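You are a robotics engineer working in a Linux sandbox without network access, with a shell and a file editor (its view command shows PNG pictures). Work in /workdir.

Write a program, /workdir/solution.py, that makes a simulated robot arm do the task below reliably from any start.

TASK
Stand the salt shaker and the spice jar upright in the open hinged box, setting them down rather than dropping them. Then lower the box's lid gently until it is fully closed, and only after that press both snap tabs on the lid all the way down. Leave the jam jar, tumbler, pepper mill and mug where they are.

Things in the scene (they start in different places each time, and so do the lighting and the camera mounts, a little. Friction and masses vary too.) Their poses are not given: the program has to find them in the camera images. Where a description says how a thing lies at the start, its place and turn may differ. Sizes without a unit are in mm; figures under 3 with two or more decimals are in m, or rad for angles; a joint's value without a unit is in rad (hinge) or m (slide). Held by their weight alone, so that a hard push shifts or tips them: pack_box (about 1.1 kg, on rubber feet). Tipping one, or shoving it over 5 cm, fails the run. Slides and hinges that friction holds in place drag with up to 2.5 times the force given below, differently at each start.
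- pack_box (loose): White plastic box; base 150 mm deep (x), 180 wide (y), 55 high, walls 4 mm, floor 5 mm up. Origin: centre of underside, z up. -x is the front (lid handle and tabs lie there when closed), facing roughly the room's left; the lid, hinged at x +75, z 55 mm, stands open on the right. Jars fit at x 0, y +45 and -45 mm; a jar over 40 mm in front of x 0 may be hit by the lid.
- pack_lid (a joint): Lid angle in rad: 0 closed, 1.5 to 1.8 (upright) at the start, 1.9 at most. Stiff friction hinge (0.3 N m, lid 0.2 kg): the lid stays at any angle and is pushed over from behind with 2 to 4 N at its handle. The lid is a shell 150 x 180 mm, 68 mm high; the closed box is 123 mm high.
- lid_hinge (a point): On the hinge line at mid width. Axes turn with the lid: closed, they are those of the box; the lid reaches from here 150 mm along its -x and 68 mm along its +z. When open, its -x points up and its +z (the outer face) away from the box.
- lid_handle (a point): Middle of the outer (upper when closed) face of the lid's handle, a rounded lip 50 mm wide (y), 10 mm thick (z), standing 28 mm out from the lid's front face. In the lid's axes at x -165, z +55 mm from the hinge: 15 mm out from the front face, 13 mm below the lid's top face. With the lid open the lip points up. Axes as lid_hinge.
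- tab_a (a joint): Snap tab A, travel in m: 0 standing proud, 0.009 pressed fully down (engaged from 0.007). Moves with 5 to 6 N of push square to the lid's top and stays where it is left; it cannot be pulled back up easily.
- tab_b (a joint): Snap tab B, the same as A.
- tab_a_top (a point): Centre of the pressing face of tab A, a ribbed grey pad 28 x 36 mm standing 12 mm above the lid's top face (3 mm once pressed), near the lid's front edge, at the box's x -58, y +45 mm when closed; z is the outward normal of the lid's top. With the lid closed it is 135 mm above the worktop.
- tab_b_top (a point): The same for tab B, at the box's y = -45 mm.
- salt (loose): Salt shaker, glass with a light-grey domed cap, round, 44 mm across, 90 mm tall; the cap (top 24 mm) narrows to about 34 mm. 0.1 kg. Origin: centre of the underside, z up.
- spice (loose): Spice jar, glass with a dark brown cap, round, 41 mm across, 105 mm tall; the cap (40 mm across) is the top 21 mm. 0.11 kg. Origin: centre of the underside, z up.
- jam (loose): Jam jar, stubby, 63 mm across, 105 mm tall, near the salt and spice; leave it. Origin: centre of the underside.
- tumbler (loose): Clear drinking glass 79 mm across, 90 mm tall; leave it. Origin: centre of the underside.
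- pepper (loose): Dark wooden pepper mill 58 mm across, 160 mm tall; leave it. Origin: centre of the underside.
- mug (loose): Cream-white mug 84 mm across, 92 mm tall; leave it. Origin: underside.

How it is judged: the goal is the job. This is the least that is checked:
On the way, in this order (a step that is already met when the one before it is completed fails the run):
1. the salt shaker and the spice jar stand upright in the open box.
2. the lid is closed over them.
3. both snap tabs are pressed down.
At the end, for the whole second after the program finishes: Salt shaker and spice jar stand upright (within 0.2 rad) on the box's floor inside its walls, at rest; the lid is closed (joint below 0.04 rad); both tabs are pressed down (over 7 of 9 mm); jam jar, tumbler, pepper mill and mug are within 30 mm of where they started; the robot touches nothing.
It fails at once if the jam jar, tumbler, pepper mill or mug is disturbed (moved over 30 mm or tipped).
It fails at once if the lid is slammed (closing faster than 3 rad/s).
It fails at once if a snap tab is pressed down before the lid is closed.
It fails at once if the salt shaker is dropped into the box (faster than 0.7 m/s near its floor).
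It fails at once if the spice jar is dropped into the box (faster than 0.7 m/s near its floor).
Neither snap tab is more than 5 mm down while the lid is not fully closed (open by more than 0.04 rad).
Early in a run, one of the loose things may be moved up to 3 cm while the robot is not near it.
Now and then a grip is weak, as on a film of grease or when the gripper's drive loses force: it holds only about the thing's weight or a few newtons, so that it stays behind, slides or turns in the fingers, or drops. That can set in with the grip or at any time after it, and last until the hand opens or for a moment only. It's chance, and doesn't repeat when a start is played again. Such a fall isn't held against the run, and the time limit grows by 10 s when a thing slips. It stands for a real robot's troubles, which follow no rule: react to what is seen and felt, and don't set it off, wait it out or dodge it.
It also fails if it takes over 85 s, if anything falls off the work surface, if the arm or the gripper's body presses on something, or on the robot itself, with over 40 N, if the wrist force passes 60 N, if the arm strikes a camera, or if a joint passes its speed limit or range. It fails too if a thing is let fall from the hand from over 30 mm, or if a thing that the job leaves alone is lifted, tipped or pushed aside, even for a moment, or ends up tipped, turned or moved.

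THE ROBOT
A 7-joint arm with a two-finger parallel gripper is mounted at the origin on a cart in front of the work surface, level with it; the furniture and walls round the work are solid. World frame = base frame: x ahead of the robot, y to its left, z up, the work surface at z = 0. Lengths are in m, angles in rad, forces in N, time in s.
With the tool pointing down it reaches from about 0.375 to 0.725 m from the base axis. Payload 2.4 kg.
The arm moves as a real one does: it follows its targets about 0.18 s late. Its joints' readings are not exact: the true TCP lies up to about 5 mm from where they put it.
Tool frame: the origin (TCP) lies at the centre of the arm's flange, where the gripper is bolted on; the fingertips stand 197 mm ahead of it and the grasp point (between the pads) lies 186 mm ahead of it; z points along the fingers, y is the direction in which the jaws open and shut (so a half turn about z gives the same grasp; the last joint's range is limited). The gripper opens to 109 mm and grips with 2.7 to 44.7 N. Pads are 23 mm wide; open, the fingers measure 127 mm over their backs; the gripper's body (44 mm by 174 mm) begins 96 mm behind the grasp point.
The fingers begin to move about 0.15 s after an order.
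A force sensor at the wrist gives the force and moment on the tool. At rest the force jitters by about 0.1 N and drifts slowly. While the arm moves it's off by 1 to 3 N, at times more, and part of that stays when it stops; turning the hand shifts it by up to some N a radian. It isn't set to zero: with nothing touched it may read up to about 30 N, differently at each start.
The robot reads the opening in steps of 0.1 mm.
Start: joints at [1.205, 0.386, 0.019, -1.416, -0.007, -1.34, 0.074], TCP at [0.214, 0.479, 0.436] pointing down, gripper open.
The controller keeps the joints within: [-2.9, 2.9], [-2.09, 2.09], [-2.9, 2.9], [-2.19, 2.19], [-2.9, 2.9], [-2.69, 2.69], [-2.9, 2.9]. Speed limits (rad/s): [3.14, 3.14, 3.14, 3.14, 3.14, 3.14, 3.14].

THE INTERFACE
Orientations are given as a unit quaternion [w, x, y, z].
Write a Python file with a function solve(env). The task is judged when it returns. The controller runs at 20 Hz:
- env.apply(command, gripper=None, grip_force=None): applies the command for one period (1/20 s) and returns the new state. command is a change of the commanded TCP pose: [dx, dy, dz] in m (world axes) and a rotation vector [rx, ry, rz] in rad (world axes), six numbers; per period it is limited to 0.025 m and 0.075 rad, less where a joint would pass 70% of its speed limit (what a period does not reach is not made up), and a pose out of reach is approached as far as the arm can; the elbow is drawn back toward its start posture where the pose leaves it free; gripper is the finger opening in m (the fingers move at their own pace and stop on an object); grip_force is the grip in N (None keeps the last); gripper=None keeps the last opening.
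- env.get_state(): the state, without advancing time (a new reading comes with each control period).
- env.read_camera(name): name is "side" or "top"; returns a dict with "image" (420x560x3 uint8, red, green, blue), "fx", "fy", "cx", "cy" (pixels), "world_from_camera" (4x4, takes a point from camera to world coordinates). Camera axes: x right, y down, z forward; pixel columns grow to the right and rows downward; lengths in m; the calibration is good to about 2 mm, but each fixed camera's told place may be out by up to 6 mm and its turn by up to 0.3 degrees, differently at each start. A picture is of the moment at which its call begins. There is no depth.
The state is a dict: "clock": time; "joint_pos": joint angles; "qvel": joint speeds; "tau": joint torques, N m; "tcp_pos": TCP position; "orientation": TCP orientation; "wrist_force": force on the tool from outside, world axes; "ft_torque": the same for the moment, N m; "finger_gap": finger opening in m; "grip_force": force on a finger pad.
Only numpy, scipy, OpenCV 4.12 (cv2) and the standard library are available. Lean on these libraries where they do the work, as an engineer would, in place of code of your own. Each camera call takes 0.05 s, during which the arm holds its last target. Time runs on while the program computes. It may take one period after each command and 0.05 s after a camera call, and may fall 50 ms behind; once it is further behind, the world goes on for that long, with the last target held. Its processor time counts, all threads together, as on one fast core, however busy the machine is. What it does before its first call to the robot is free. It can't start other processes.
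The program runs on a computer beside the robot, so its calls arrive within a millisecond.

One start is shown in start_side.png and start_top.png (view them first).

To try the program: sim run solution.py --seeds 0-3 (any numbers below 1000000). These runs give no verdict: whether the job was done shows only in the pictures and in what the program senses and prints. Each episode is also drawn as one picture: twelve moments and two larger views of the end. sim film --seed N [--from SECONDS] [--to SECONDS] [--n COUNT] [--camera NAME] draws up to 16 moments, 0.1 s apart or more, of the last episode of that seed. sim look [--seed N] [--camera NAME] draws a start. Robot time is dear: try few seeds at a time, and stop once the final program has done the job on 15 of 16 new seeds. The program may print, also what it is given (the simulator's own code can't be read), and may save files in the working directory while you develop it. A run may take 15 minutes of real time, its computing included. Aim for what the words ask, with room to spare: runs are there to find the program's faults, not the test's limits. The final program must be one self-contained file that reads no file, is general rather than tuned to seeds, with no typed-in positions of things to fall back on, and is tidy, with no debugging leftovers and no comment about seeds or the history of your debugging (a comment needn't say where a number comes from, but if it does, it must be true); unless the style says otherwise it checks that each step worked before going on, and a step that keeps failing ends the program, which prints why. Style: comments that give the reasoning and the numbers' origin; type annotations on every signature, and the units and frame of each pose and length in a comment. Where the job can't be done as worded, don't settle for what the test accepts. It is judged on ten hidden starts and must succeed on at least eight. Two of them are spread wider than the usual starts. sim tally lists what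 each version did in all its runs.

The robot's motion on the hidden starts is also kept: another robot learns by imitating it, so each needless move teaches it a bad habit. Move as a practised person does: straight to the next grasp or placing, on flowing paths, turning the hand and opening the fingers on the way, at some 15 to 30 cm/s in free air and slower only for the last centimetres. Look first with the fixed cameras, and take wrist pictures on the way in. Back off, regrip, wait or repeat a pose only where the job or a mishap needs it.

View /workdir/start_side.png

View /workdir/start_top.png

```bash
cd /workdir; ls -la; sim --help; sim run --help; sim look --help; sim film --help; nproc; python3 -c "import sys,scipy,numpy;print(sys.version,scipy.__version__,numpy.__version__)"; pip list 2>/dev/null
```

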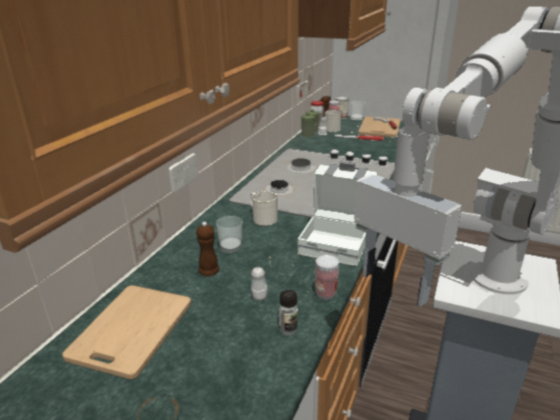

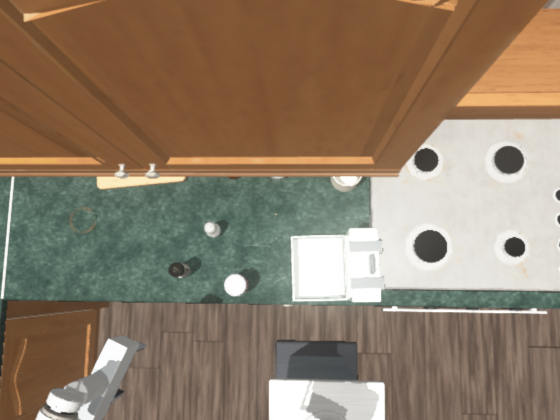

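```text
total 580
drwxr-xr-x  3 agent agent   4096 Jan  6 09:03 .
drwxr-xr-x 23 root  root    4096 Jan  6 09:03 ..
drwxr-xr-x  2 agent agent   4096 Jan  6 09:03 pics
-rw-r--r--  1 agent agent 305233 Jan  1  1970 start_side.png
-rw-r--r--  1 agent agent 272253 Jan  1  1970 start_top.png
usage: sim [-h] {run,look,film,tally} ...

positional arguments:
  {run,look,film,tally}

options:
  -h, --help            show this help message and exit
usage: sim run [-h] [--seeds SEEDS] [--film] program

positional arguments:
  program

options:
  -h, --help     show this help message and exit
  --seeds SEEDS
  --film
usage: sim look [-h] [--seed SEED] [--camera CAMERA]

options:
  -h, --help       show this help message and exit
  --seed SEED
  --camera CAMERA
usage: sim film [-h] [--seed SEED] [--from START] [--to STOP] [--n N]
                [--camera CAMERA]

options:
  -h, --help       show this help message and exit
  --seed SEED
  --from START
  --to STOP
  --n N
  --camera CAMERA
4
3.13.15 (main, Aug  5 2026, 12:25:43) [GCC 15.3.0] 1.16.1 2.3.5
```

```bash
cd /workdir; mkdir -p data; cat > grab.py <<'E'
import numpy as np, cv2, pickle, time, os
def solve(env):
    s=env.get_state()
    d={'state':s}
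    for n in ('side','top'):
        d[n]=env.read_camera(n)
    d['top2']=env.read_camera('top')
    print(s)
    for n in ('side','top'):
        print({k:v for k,v in d[n].items() if k!='image'})
    k=len([f for f in os.listdir('data') if f.endswith('.pkl')])
    pickle.dump(d,open('data/s%03d_%d.pkl'%(k,os.getpid()),'wb'))
E
time sim run grab.py --seeds 0-1; ls data pics; time sim look --seed 2;  sim tally
```

```text
seed 0: ran (1.45 s)
  peaks (forces smoothed over 0.04 s; joint_speed as a share of its limit): {'wrist_N': 0.01, 'joint_speed': 0.0}
  printed:
    {'clock': 0.0, 'joint_pos': array([ 1.20311752,  0.38573159,  0.0218978 , -1.41927368, -0.00471504,
           -1.33795407,  0.07534329]), 'qvel': array([-6.24867428e-04, -7.42334665e-04, -5.49367593e-04, -8.29110290e-06,
            1.85005291e-04,  8.69010138e-04,  2.23254081e-04]), 'tau': array([-1.10513973e-01, -2.39975506e+01, -1.06034713e+00,  8.50052423e+00,
           -3.75855601e-01, -3.33094855e-03,  3.14181423e-02]), 'tcp_pos': array([0.21389646, 0.47915162, 0.4346407 ]), 'orientation': array([-0.0010674 ,  0.83941915,  0.54348114, -0.00161307]), 'wrist_force': array([  6.05311705,  11.6967494 , -19.59605163]), 'ft_torque': array([ 0.27307614, -0.35301952, -0.12795215]), 'grip_force': 0.0, 'finger_gap': 0.108875}
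    {'fx': 467.9933058740172, 'fy': 467.9933058740172, 'cx': 271.00216229062863, 'cy': 209.34965412256176, 'world_from_camera': array([[-0.91013117, -0.17711311,  0.374556  ,  0.10075013],
           [-0.41410175,  0.41821102, -0.80846724,  1.21309906],
           [-0.0134533 , -0.89091553, -0.45396974,  0.75191675],
           [ 0.        ,  0.        ,  0.        ,  1.        ]])}
    {'fx': 495.02628314101236, 'fy': 495.02628314101236, 'cx': 268.877136502871, 'cy': 212.2367471842784, 'world_from_camera': array([[ 0.00258608, -0.98901813,  0.14777163,  0.42578576],
           [-0.99892465,  0.00428559,  0.04616462,  0.10292965],
           [-0.04629093, -0.14773211, -0.98794351,  1.44725125],
           [ 0.        ,  0.        ,  0.        ,  1.        ]])}
seed 1: ran (1.45 s)
  peaks (forces smoothed over 0.04 s; joint_speed as a share of its limit): {'wrist_N': 0.01, 'joint_speed': 0.0}
  printed:
    {'clock': 0.0, 'joint_pos': array([ 1.20312209,  0.38573578,  0.02189142, -1.41927824, -0.00471375,
           -1.33794197,  0.07533425]), 'qvel': array([-0.00053728, -0.00051991,  0.00059332,  0.00050985,  0.00026019,
            0.00041439,  0.00039485]), 'tau': array([-1.07075881e-01, -2.39719679e+01, -1.04804861e+00,  8.53097754e+00,
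           -3.53066885e-01,  6.49458806e-03,  3.10175865e-02]), 'tcp_pos': array([0.21389686, 0.47915269, 0.4346371 ]), 'orientation': array([-0.00106799,  0.83941714,  0.54348425, -0.00161143]), 'wrist_force': array([  1.75915062, -11.10617792,  -5.05190155]), 'ft_torque': array([-0.11757008,  0.03919691, -0.14081376]), 'grip_force': 0.0, 'finger_gap': 0.108875}
    {'fx': 467.9933058740172, 'fy': 467.9933058740172, 'cx': 271.00216229062863, 'cy': 209.34965412256176, 'world_from_camera': array([[-0.91725631, -0.18230154,  0.35412852,  0.11833244],
           [-0.39823758,  0.43518225, -0.80747956,  1.21809066],
           [-0.00690567, -0.88169301, -0.47177299,  0.77511931],
           [ 0.        ,  0.        ,  0.        ,  1.        ]])}
    {'fx': 495.02628314101236, 'fy': 495.02628314101236, 'cx': 268.877136502871, 'cy': 212.2367471842784, 'world_from_camera': array([[-0.01923816, -0.99218549,  0.12327957,  0.42556199],
           [-0.99884516,  0.02450228,  0.04132771,  0.09223905],
           [-0.04402539, -0.12234213, -0.99151105,  1.4427675 ],
           [ 0.        ,  0.        ,  0.        ,  1.        ]])}
2 run
data:
s000_879.pkl
s001_878.pkl

pics:
picture: /workdir/pics/look_1.png
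version 1, grab.py: 2 runs, on seeds 0-1; peak wrist force 0 N, highest fall 0 mm, largest shift of a thing to be left alone 1 mm
The program as it stands hasn't run.

real	0m13.616s
user	0m0.032s
sys	0m0.016s

real	0m4.019s
user	0m0.034s
sys	0m0.004s
```

```bash
cd /workdir; rm data/*; cat > grab.py <<'E'
import numpy as np, pickle
def solve(env):
    d={'state':env.get_state()}
    for n in ('side','top'):
        d[n]=env.read_camera(n)
    d['side2']=env.read_camera('side');d['top2']=env.read_camera('top')
    tag='%.5f'%d['side']['world_from_camera'][0,3]
    print('TAG',tag)
    pickle.dump(d,open('data/%s.pkl'%tag,'wb'))
E
sim run grab.py --seeds 0-23 > g.log; python3 - <<'E'
import re,os
t=open('/workdir/g.log').read()
for s,tag in re.findall(r'seed (\d+):.*?TAG (\S+)',t,re.S):
    os.rename(f'/workdir/data/{tag}.pkl',f'/workdir/data/s{s}.pkl')
E
ls data pics; tail -5 g.log
cat > mont.py <<'E'
import pickle,cv2,numpy as np
for c,(x0,y0,x1,y1) in (('side',(120,130,440,380)),('top',(100,130,420,380))):
  for part in (0,1):
    ims=[]
    for s in range(part*12,part*12+12):
        d=pickle.load(open(f'data/s{s}.pkl','rb'))
        im=cv2.resize(d[c]['image'][y0:y1,x0:x1,::-1],None,fx=1.5,fy=1.5,interpolation=cv2.INTER_CUBIC)
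        cv2.putText(im,str(s),(5,25),0,.9,(0,255,255),2);ims.append(im)
    cv2.imwrite(f'm_{c}{part}.png',np.vstack([np.hstack(ims[i:i+4]) for i in (0,4,8)]))
E
python3 mont.py
```

View /workdir/m_side0.png

View /workdir/m_top0.png

View /workdir/pics/look_1.png

```text
data:
s0.pkl
s1.pkl
s10.pkl
s11.pkl
s12.pkl
s13.pkl
s14.pkl
s15.pkl
s16.pkl
s17.pkl
s18.pkl
s19.pkl
s2.pkl
s20.pkl
s21.pkl
s22.pkl
s23.pkl
s3.pkl
s4.pkl
s5.pkl
s6.pkl
s7.pkl
s8.pkl
s9.pkl

pics:
look_1.png
seed 23: ran (1.5 s)
  peaks (forces smoothed over 0.04 s; joint_speed as a share of its limit): {'wrist_N': 0.01, 'joint_speed': 0.0}
  printed:
    TAG 0.11362
24 run
```

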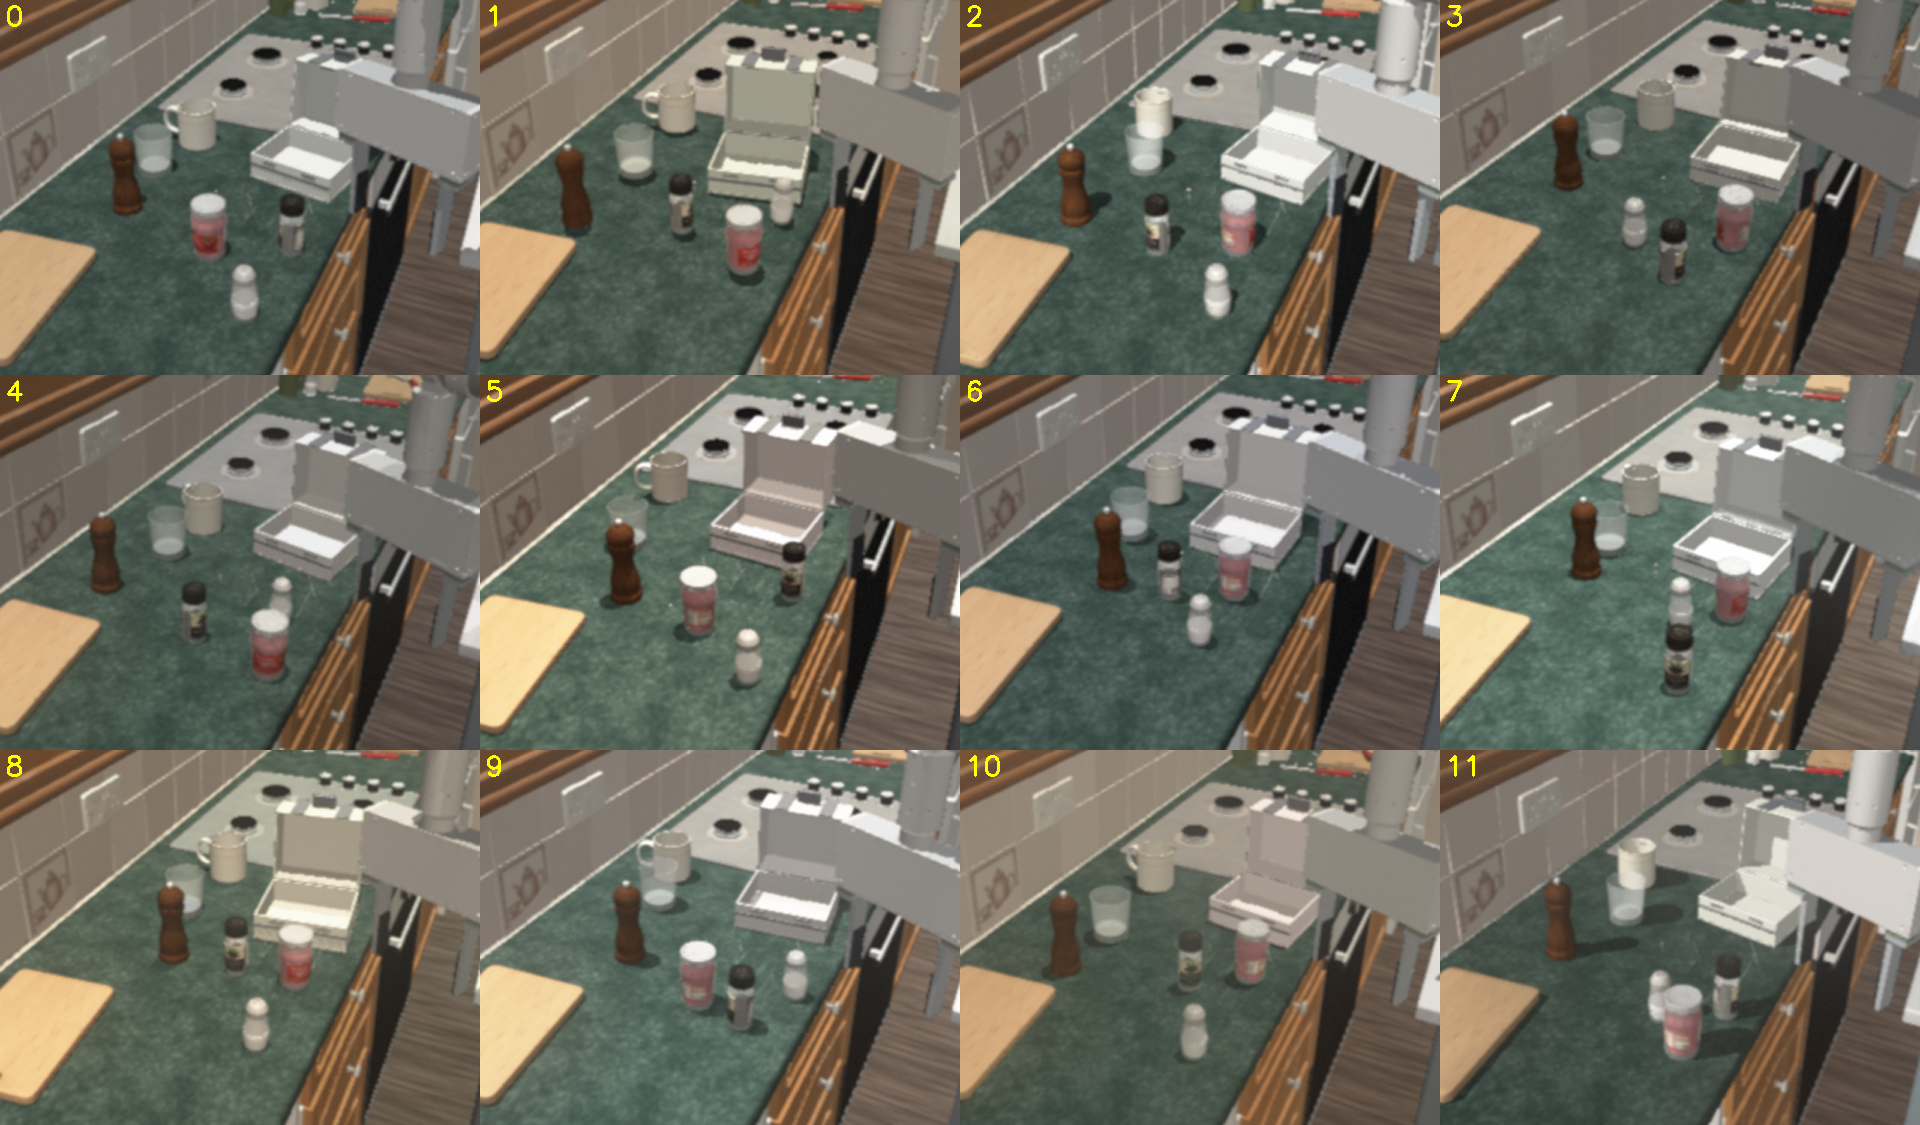

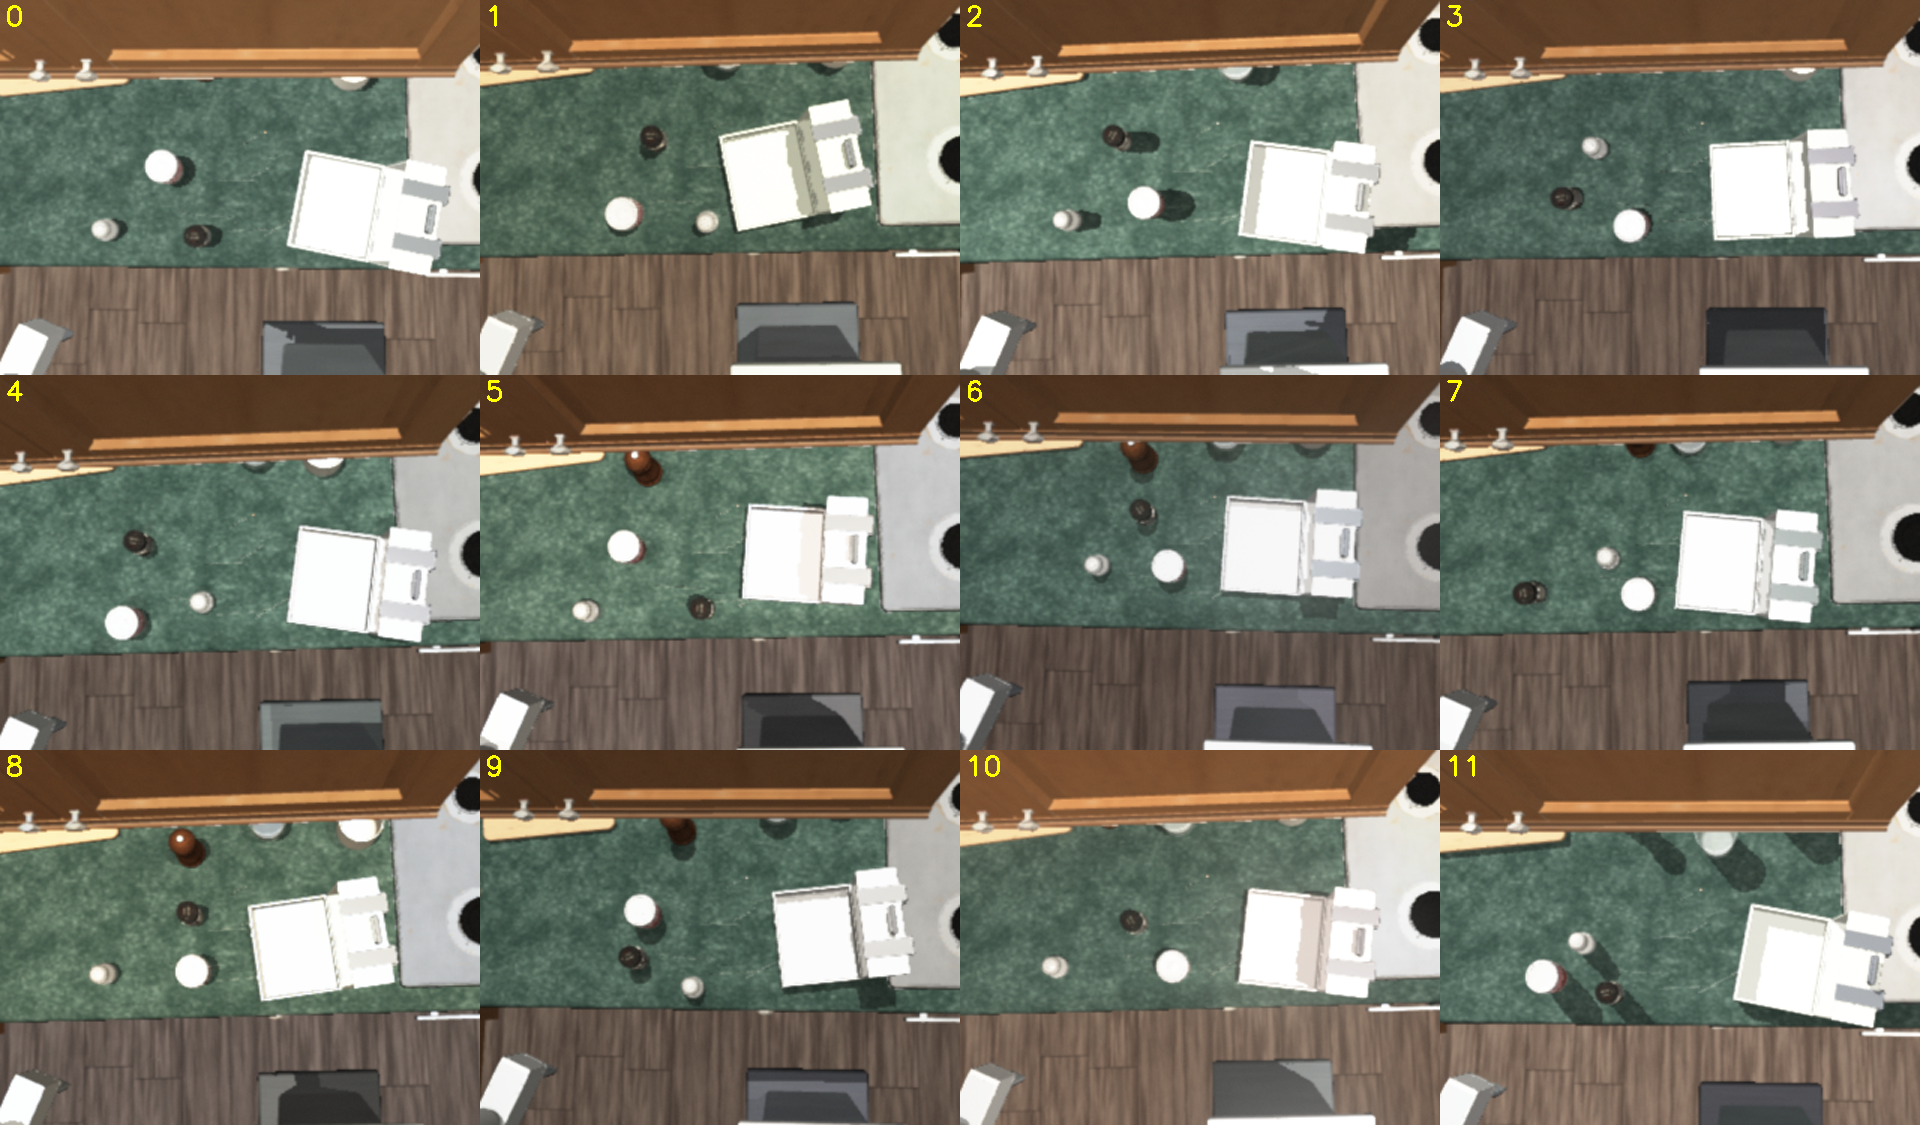

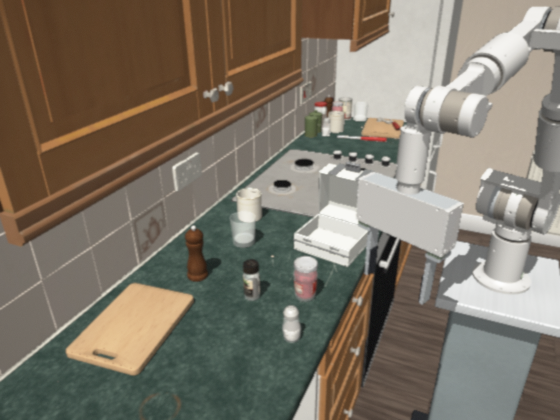

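```bash
cd /workdir; cat > z.py <<'E'
import pickle,cv2,numpy as np
rows=[]
for s in (1,3,11):
    d=pickle.load(open(f'data/s{s}.pkl','rb'))
    a=cv2.resize(d['top']['image'][190:320,250:410,::-1],None,fx=5,fy=5,interpolation=cv2.INTER_CUBIC)
    b=cv2.resize(d['side']['image'][150:280,250:410,::-1],None,fx=5,fy=5,interpolation=cv2.INTER_CUBIC)
    rows.append(np.hstack([a,b]))
    print(np.std(d['top']['image'].astype(float)-d['top2']['image']))
cv2.imwrite('z.png',np.vstack(rows))
E
python3 z.py
```

View /workdir/z.png

View /workdir/m_top1.png

View /workdir/m_side1.png

```text
1.0693533485856255
1.100598911953855
1.0794682423353967
```

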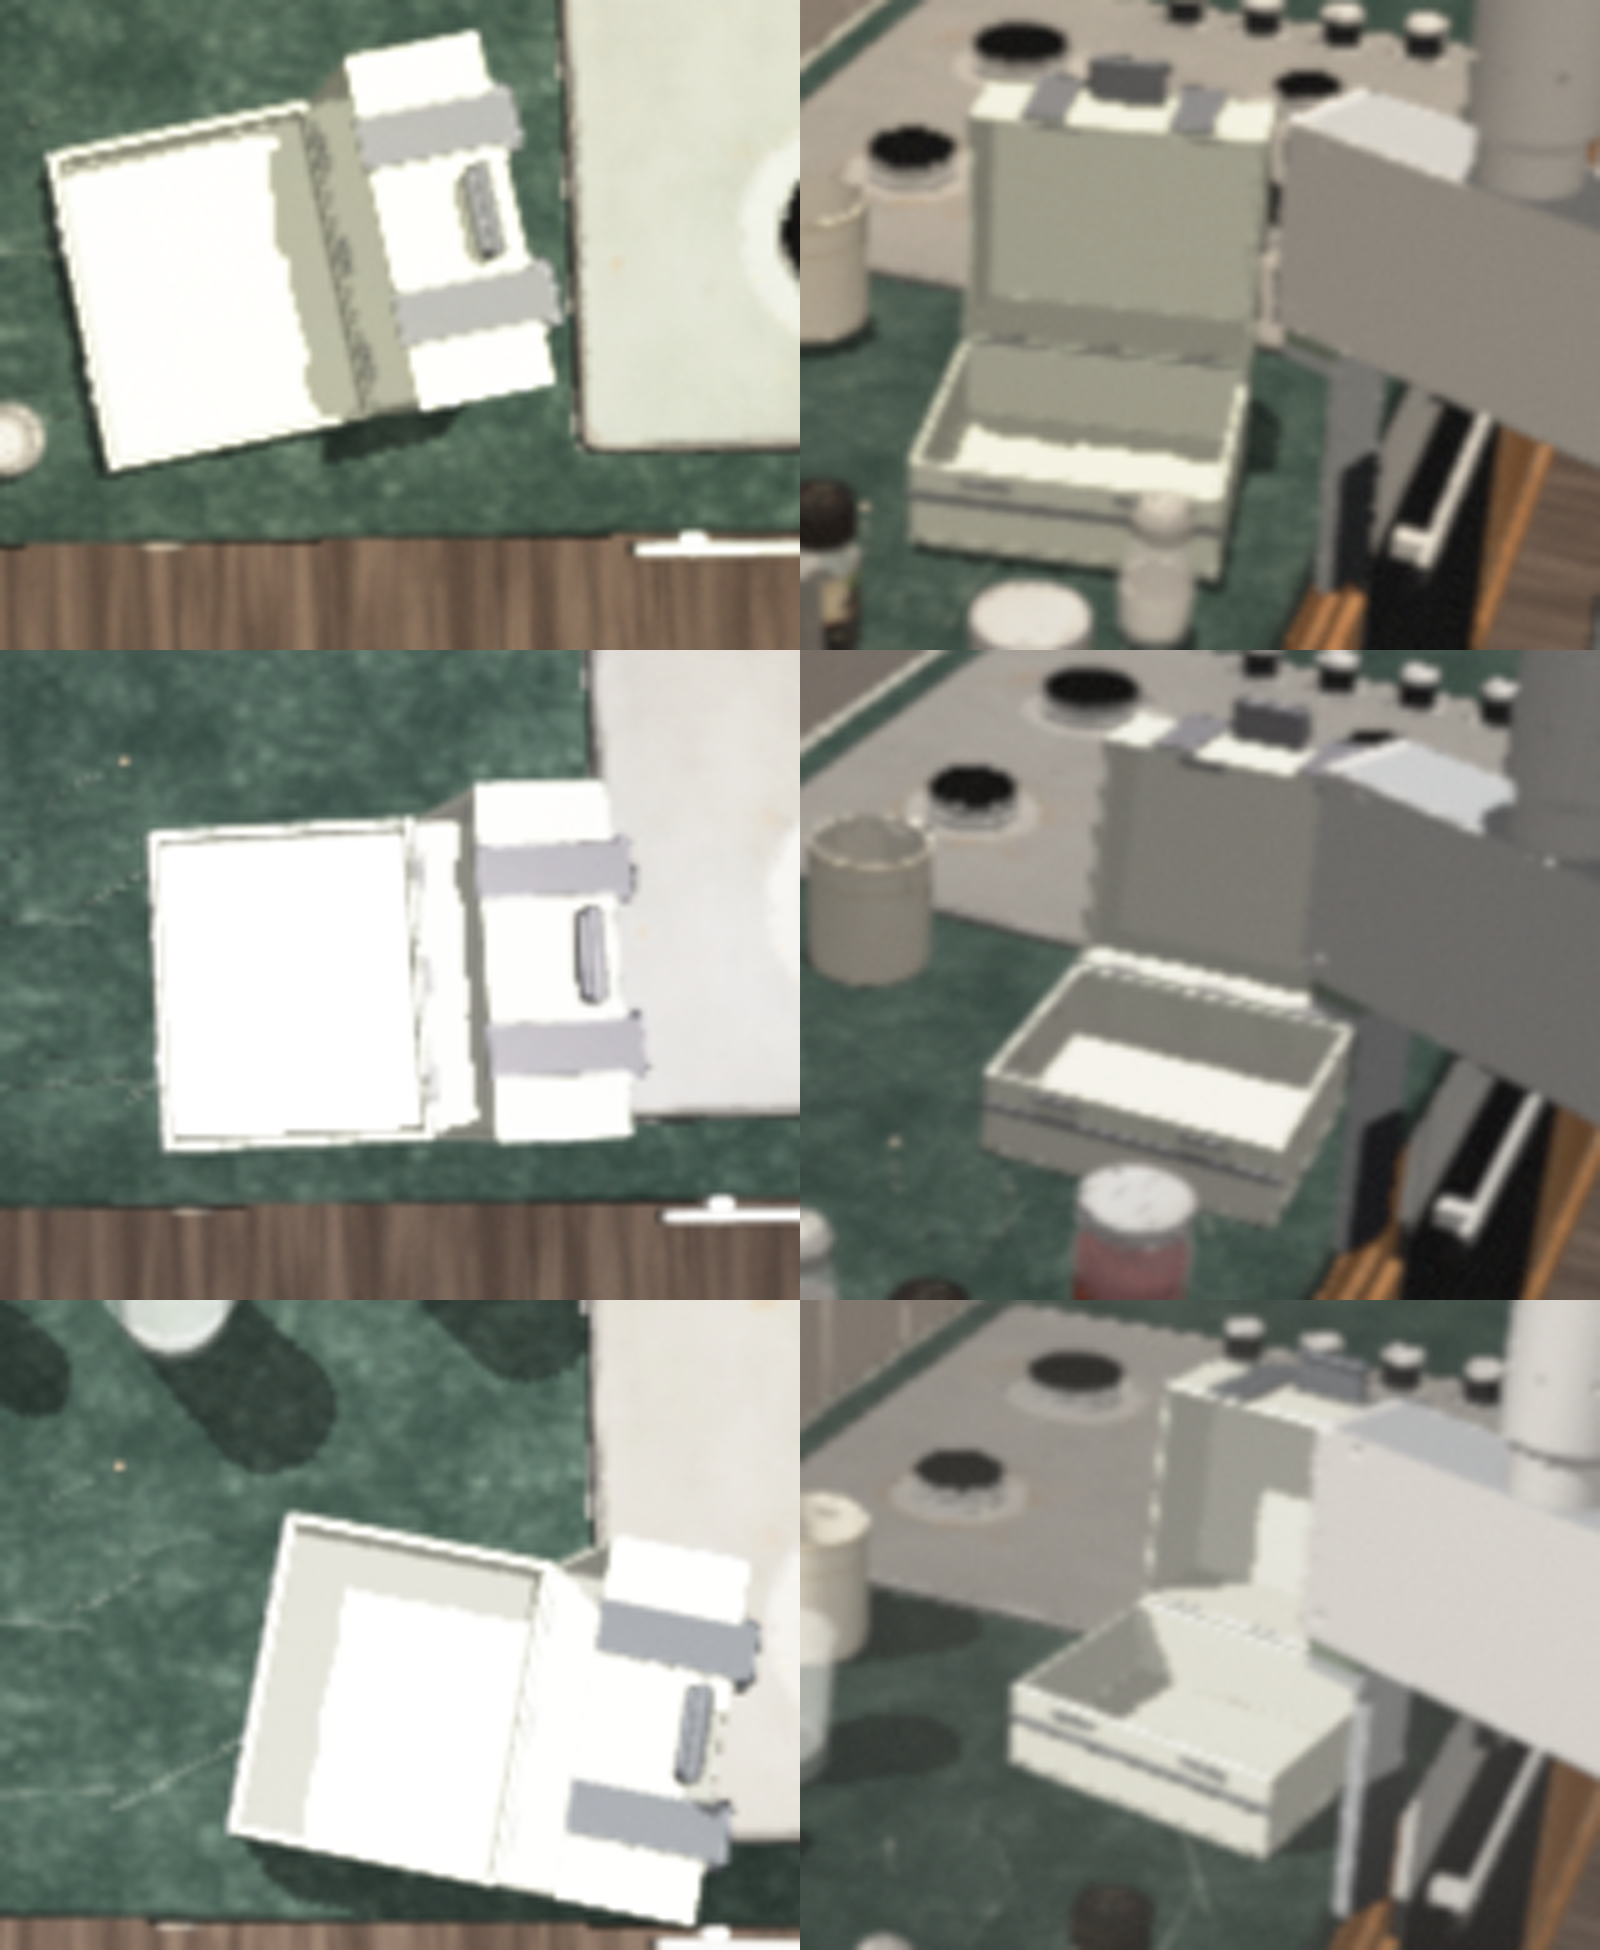

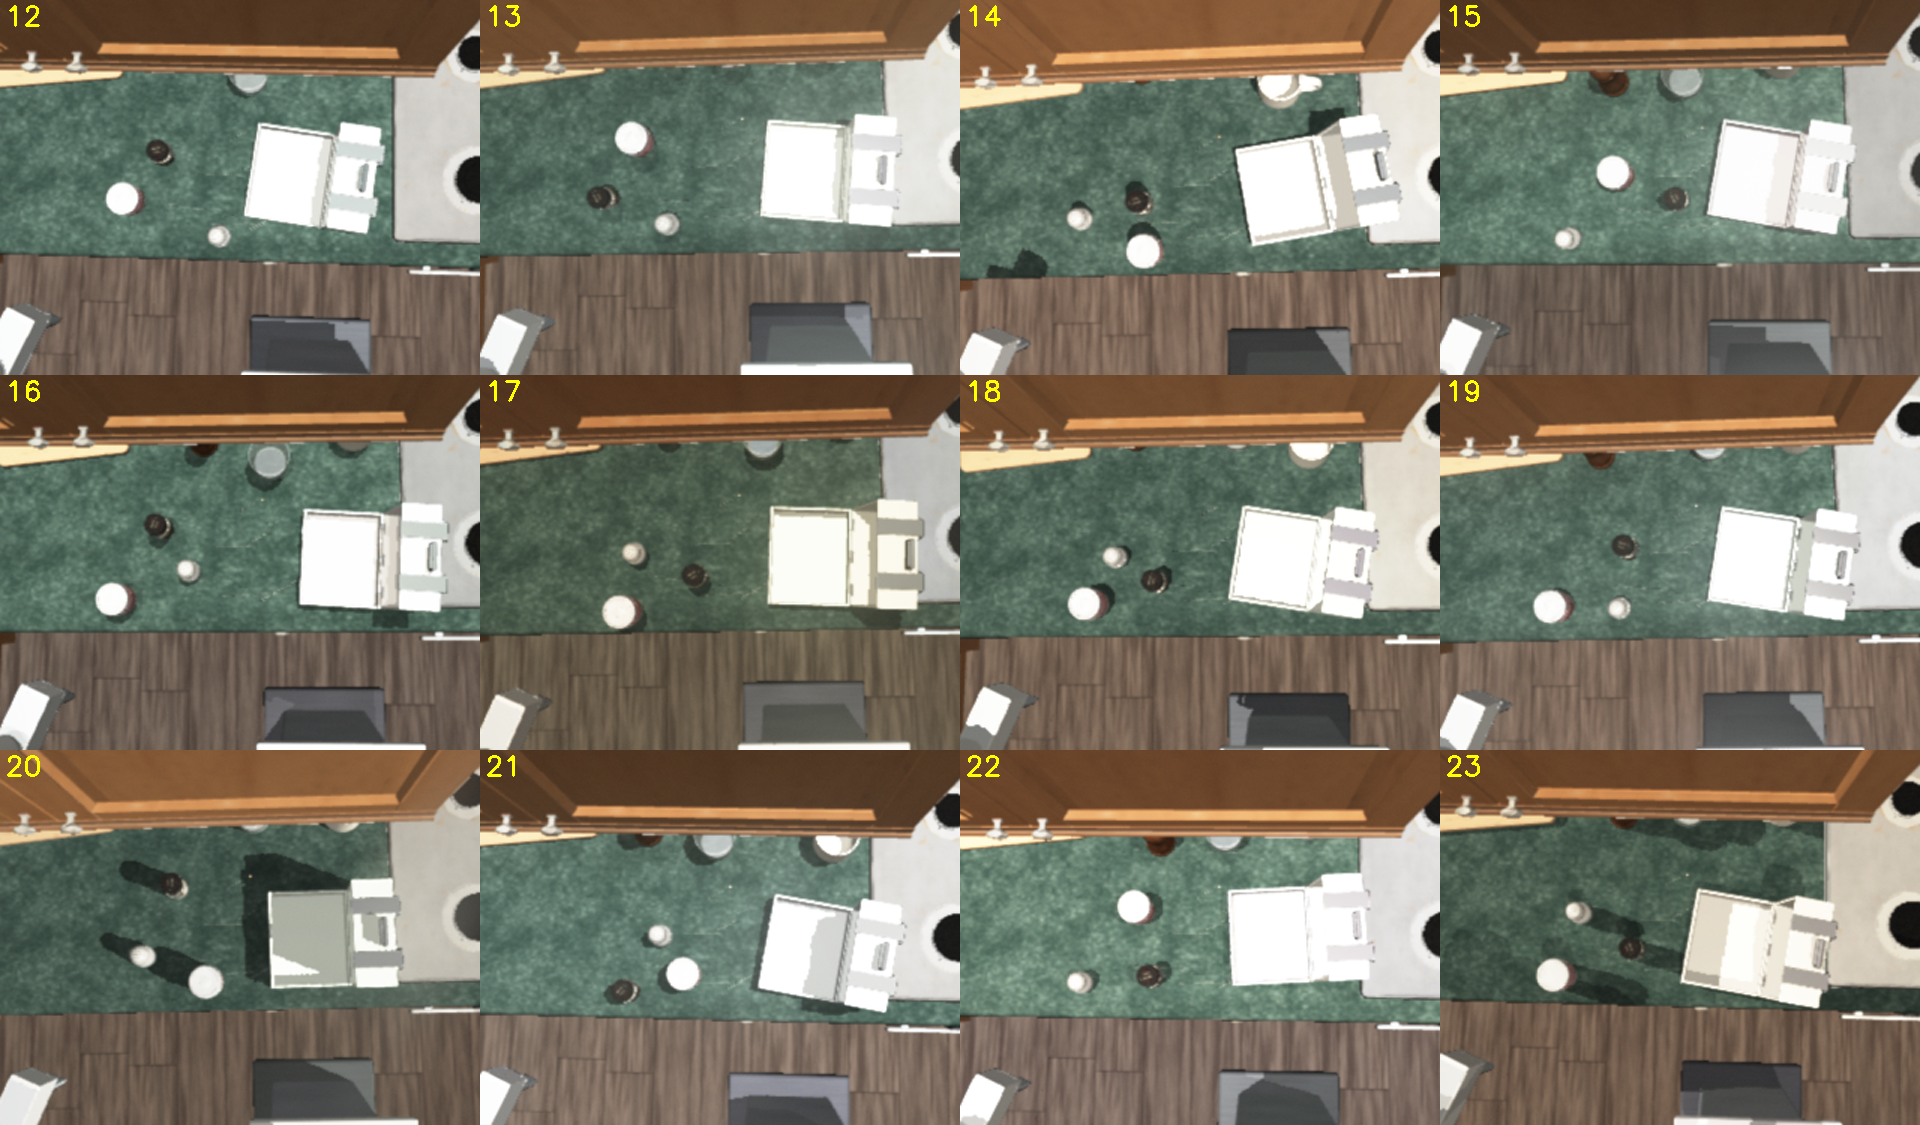

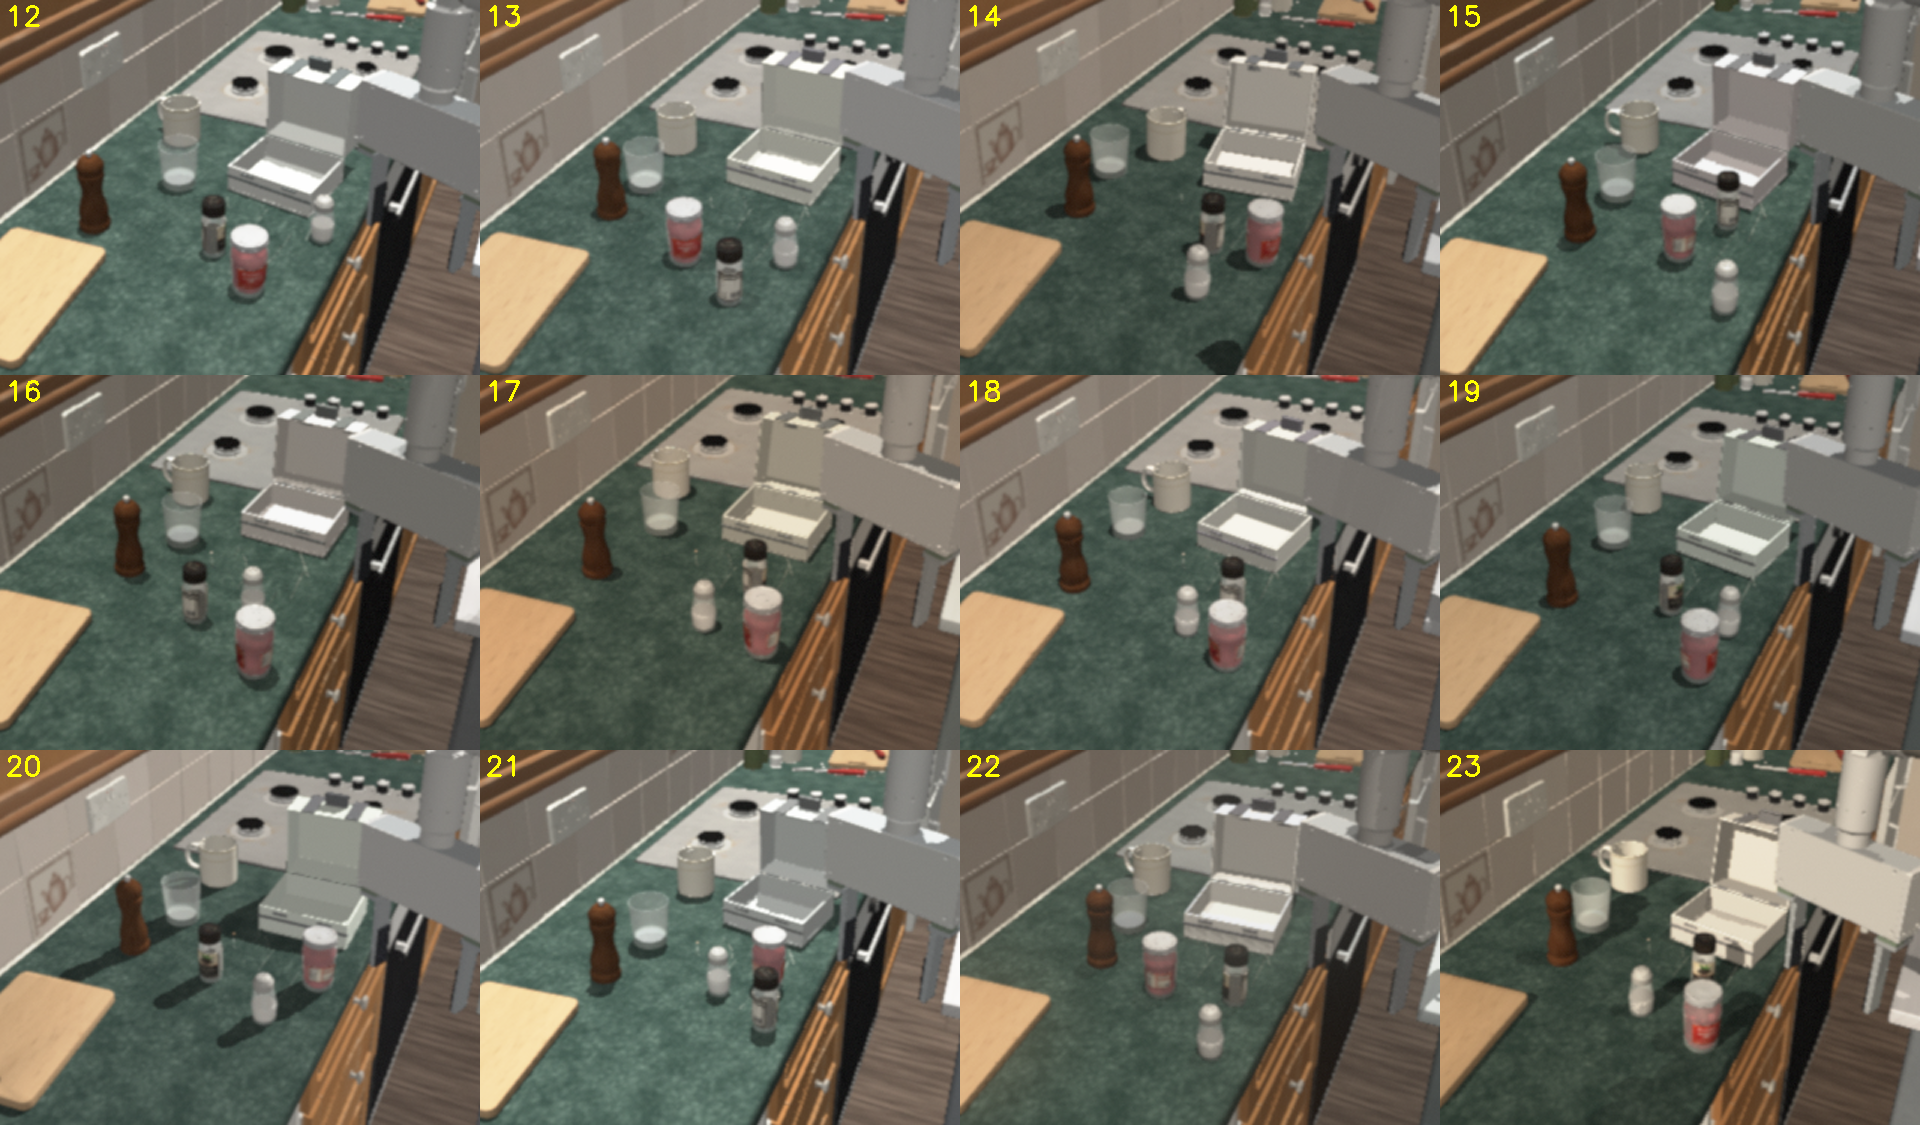

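```bash
cd /workdir; cat > util.py <<'E'
import pickle,cv2,numpy as np
def load(s): return pickle.load(open(f'data/s{s}.pkl','rb'))
def proj(c,P):
    T=c['world_from_camera'];p=(np.asarray(P,float)-T[:3,3])@T[:3,:3]
    return np.stack([c['fx']*p[...,0]/p[...,2]+c['cx'],c['fy']*p[...,1]/p[...,2]+c['cy']],-1)
def ray(c,uv):
    T=c['world_from_camera'];return T[:3,3],T[:3,:3]@np.array([(uv[0]-c['cx'])/c['fx'],(uv[1]-c['cy'])/c['fy'],1])
def onz(c,uv,z):
    o,d=ray(c,uv);return o+d*(z-o[2])/d[2]
def tri(*cu):
    A=np.zeros((3,3));b=np.zeros(3)
    for c,u in cu:
        o,d=ray(c,u);d/=np.linalg.norm(d);M=np.eye(3)-np.outer(d,d);A+=M;b+=M@o
    return np.linalg.solve(A,b)
E
cat > a.py <<'E'
from util import *
def blob(c,P,r):
    u=proj(c,P);x,y=u.round().astype(int)
    for _ in range(2):
        g=c['image'][y-r:y+r+1,x-r:x+r+1].mean(2);w=np.clip((np.percentile(g,85)*.7-g)/(np.percentile(g,85)*.4),0,1)
        n,l=cv2.connectedComponents((w>0).astype(np.uint8));k=np.argmax(np.bincount(l[l>0]));w=w*(l==k)
        Y,X=np.mgrid[y-r:y+r+1,x-r:x+r+1];u=np.array([(X*w).sum(),(Y*w).sum()])/w.sum();x,y=u.round().astype(int)
    return u
d=load(2);P=onz(d['top'],(430,160),0.02);print(P)
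R=[]
for s in range(24):
    d=load(s)
    a=onz(d['top'],blob(d['top'],P,18),.02);b=onz(d['side'],blob(d['side'],P,14),.02)
    R.append(np.r_[a[:2],b[:2]])
R=np.array(R)*1000;print((R-np.median(R,0)).round(1),np.median(R,0),R.std(0))
d=load(2)
cv2.imwrite('z.png',np.hstack([cv2.resize(d[c]['image'][:,:,::-1],None,fx=1.75,fy=1.75,interpolation=cv2.INTER_CUBIC) for c in('side','top')]))
print(tri((d['side'],(211,94)),(d['top'],(121,178))))
E
python3 a.py
```

View /workdir/z.png

```text
[ 0.7612143  -0.32386106  0.02      ]
[[  6.1  -0.9 -10.7  20.1]
 [  0.    7.6  -1.8  -7.8]
 [  8.1   1.3   4.   13.1]
 [  6.   -4.    6.9 -21.6]
 [ -2.9   3.7  -3.   10.1]
 [ -1.4   0.3   0.2   0.3]
 [ -4.4 -10.1   1.9  -8.3]
 [  9.2   1.4   3.5  -1.3]
 [  2.6  -1.1   2.8 -25.1]
 [ -0.6  -5.8  -6.3  29.8]
 [  1.9   3.5  -1.9  10.7]
 [ -5.7  -0.2  16.6 -11.1]
 [  0.9   4.2 -96.5   4.5]
 [  6.2  -0.2  -4.   -3.5]
 [ -7.2  -0.8   6.6  -1.4]
 [ -7.8  -3.1  -6.5   4.2]
 [ -0.   -4.7   6.9 -13.8]
 [ -0.5   4.1   4.  -20.3]
 [ -6.9   0.2  -2.4   8.7]
 [ -3.5   1.6   8.5  -0.3]
 [ -1.7 -11.1  12.6 -15.2]
 [  9.6   6.1 -12.4   8.5]
 [  5.2   0.5  -4.4   0.7]
 [  3.4  -1.9  -0.2   1.4]] [ 786.52900037 -282.03473902  783.00906542 -295.44829494] [ 5.12219442  4.43667756 20.58285441 12.98718504]
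[0.62614931 0.41912568 0.54154201]
```

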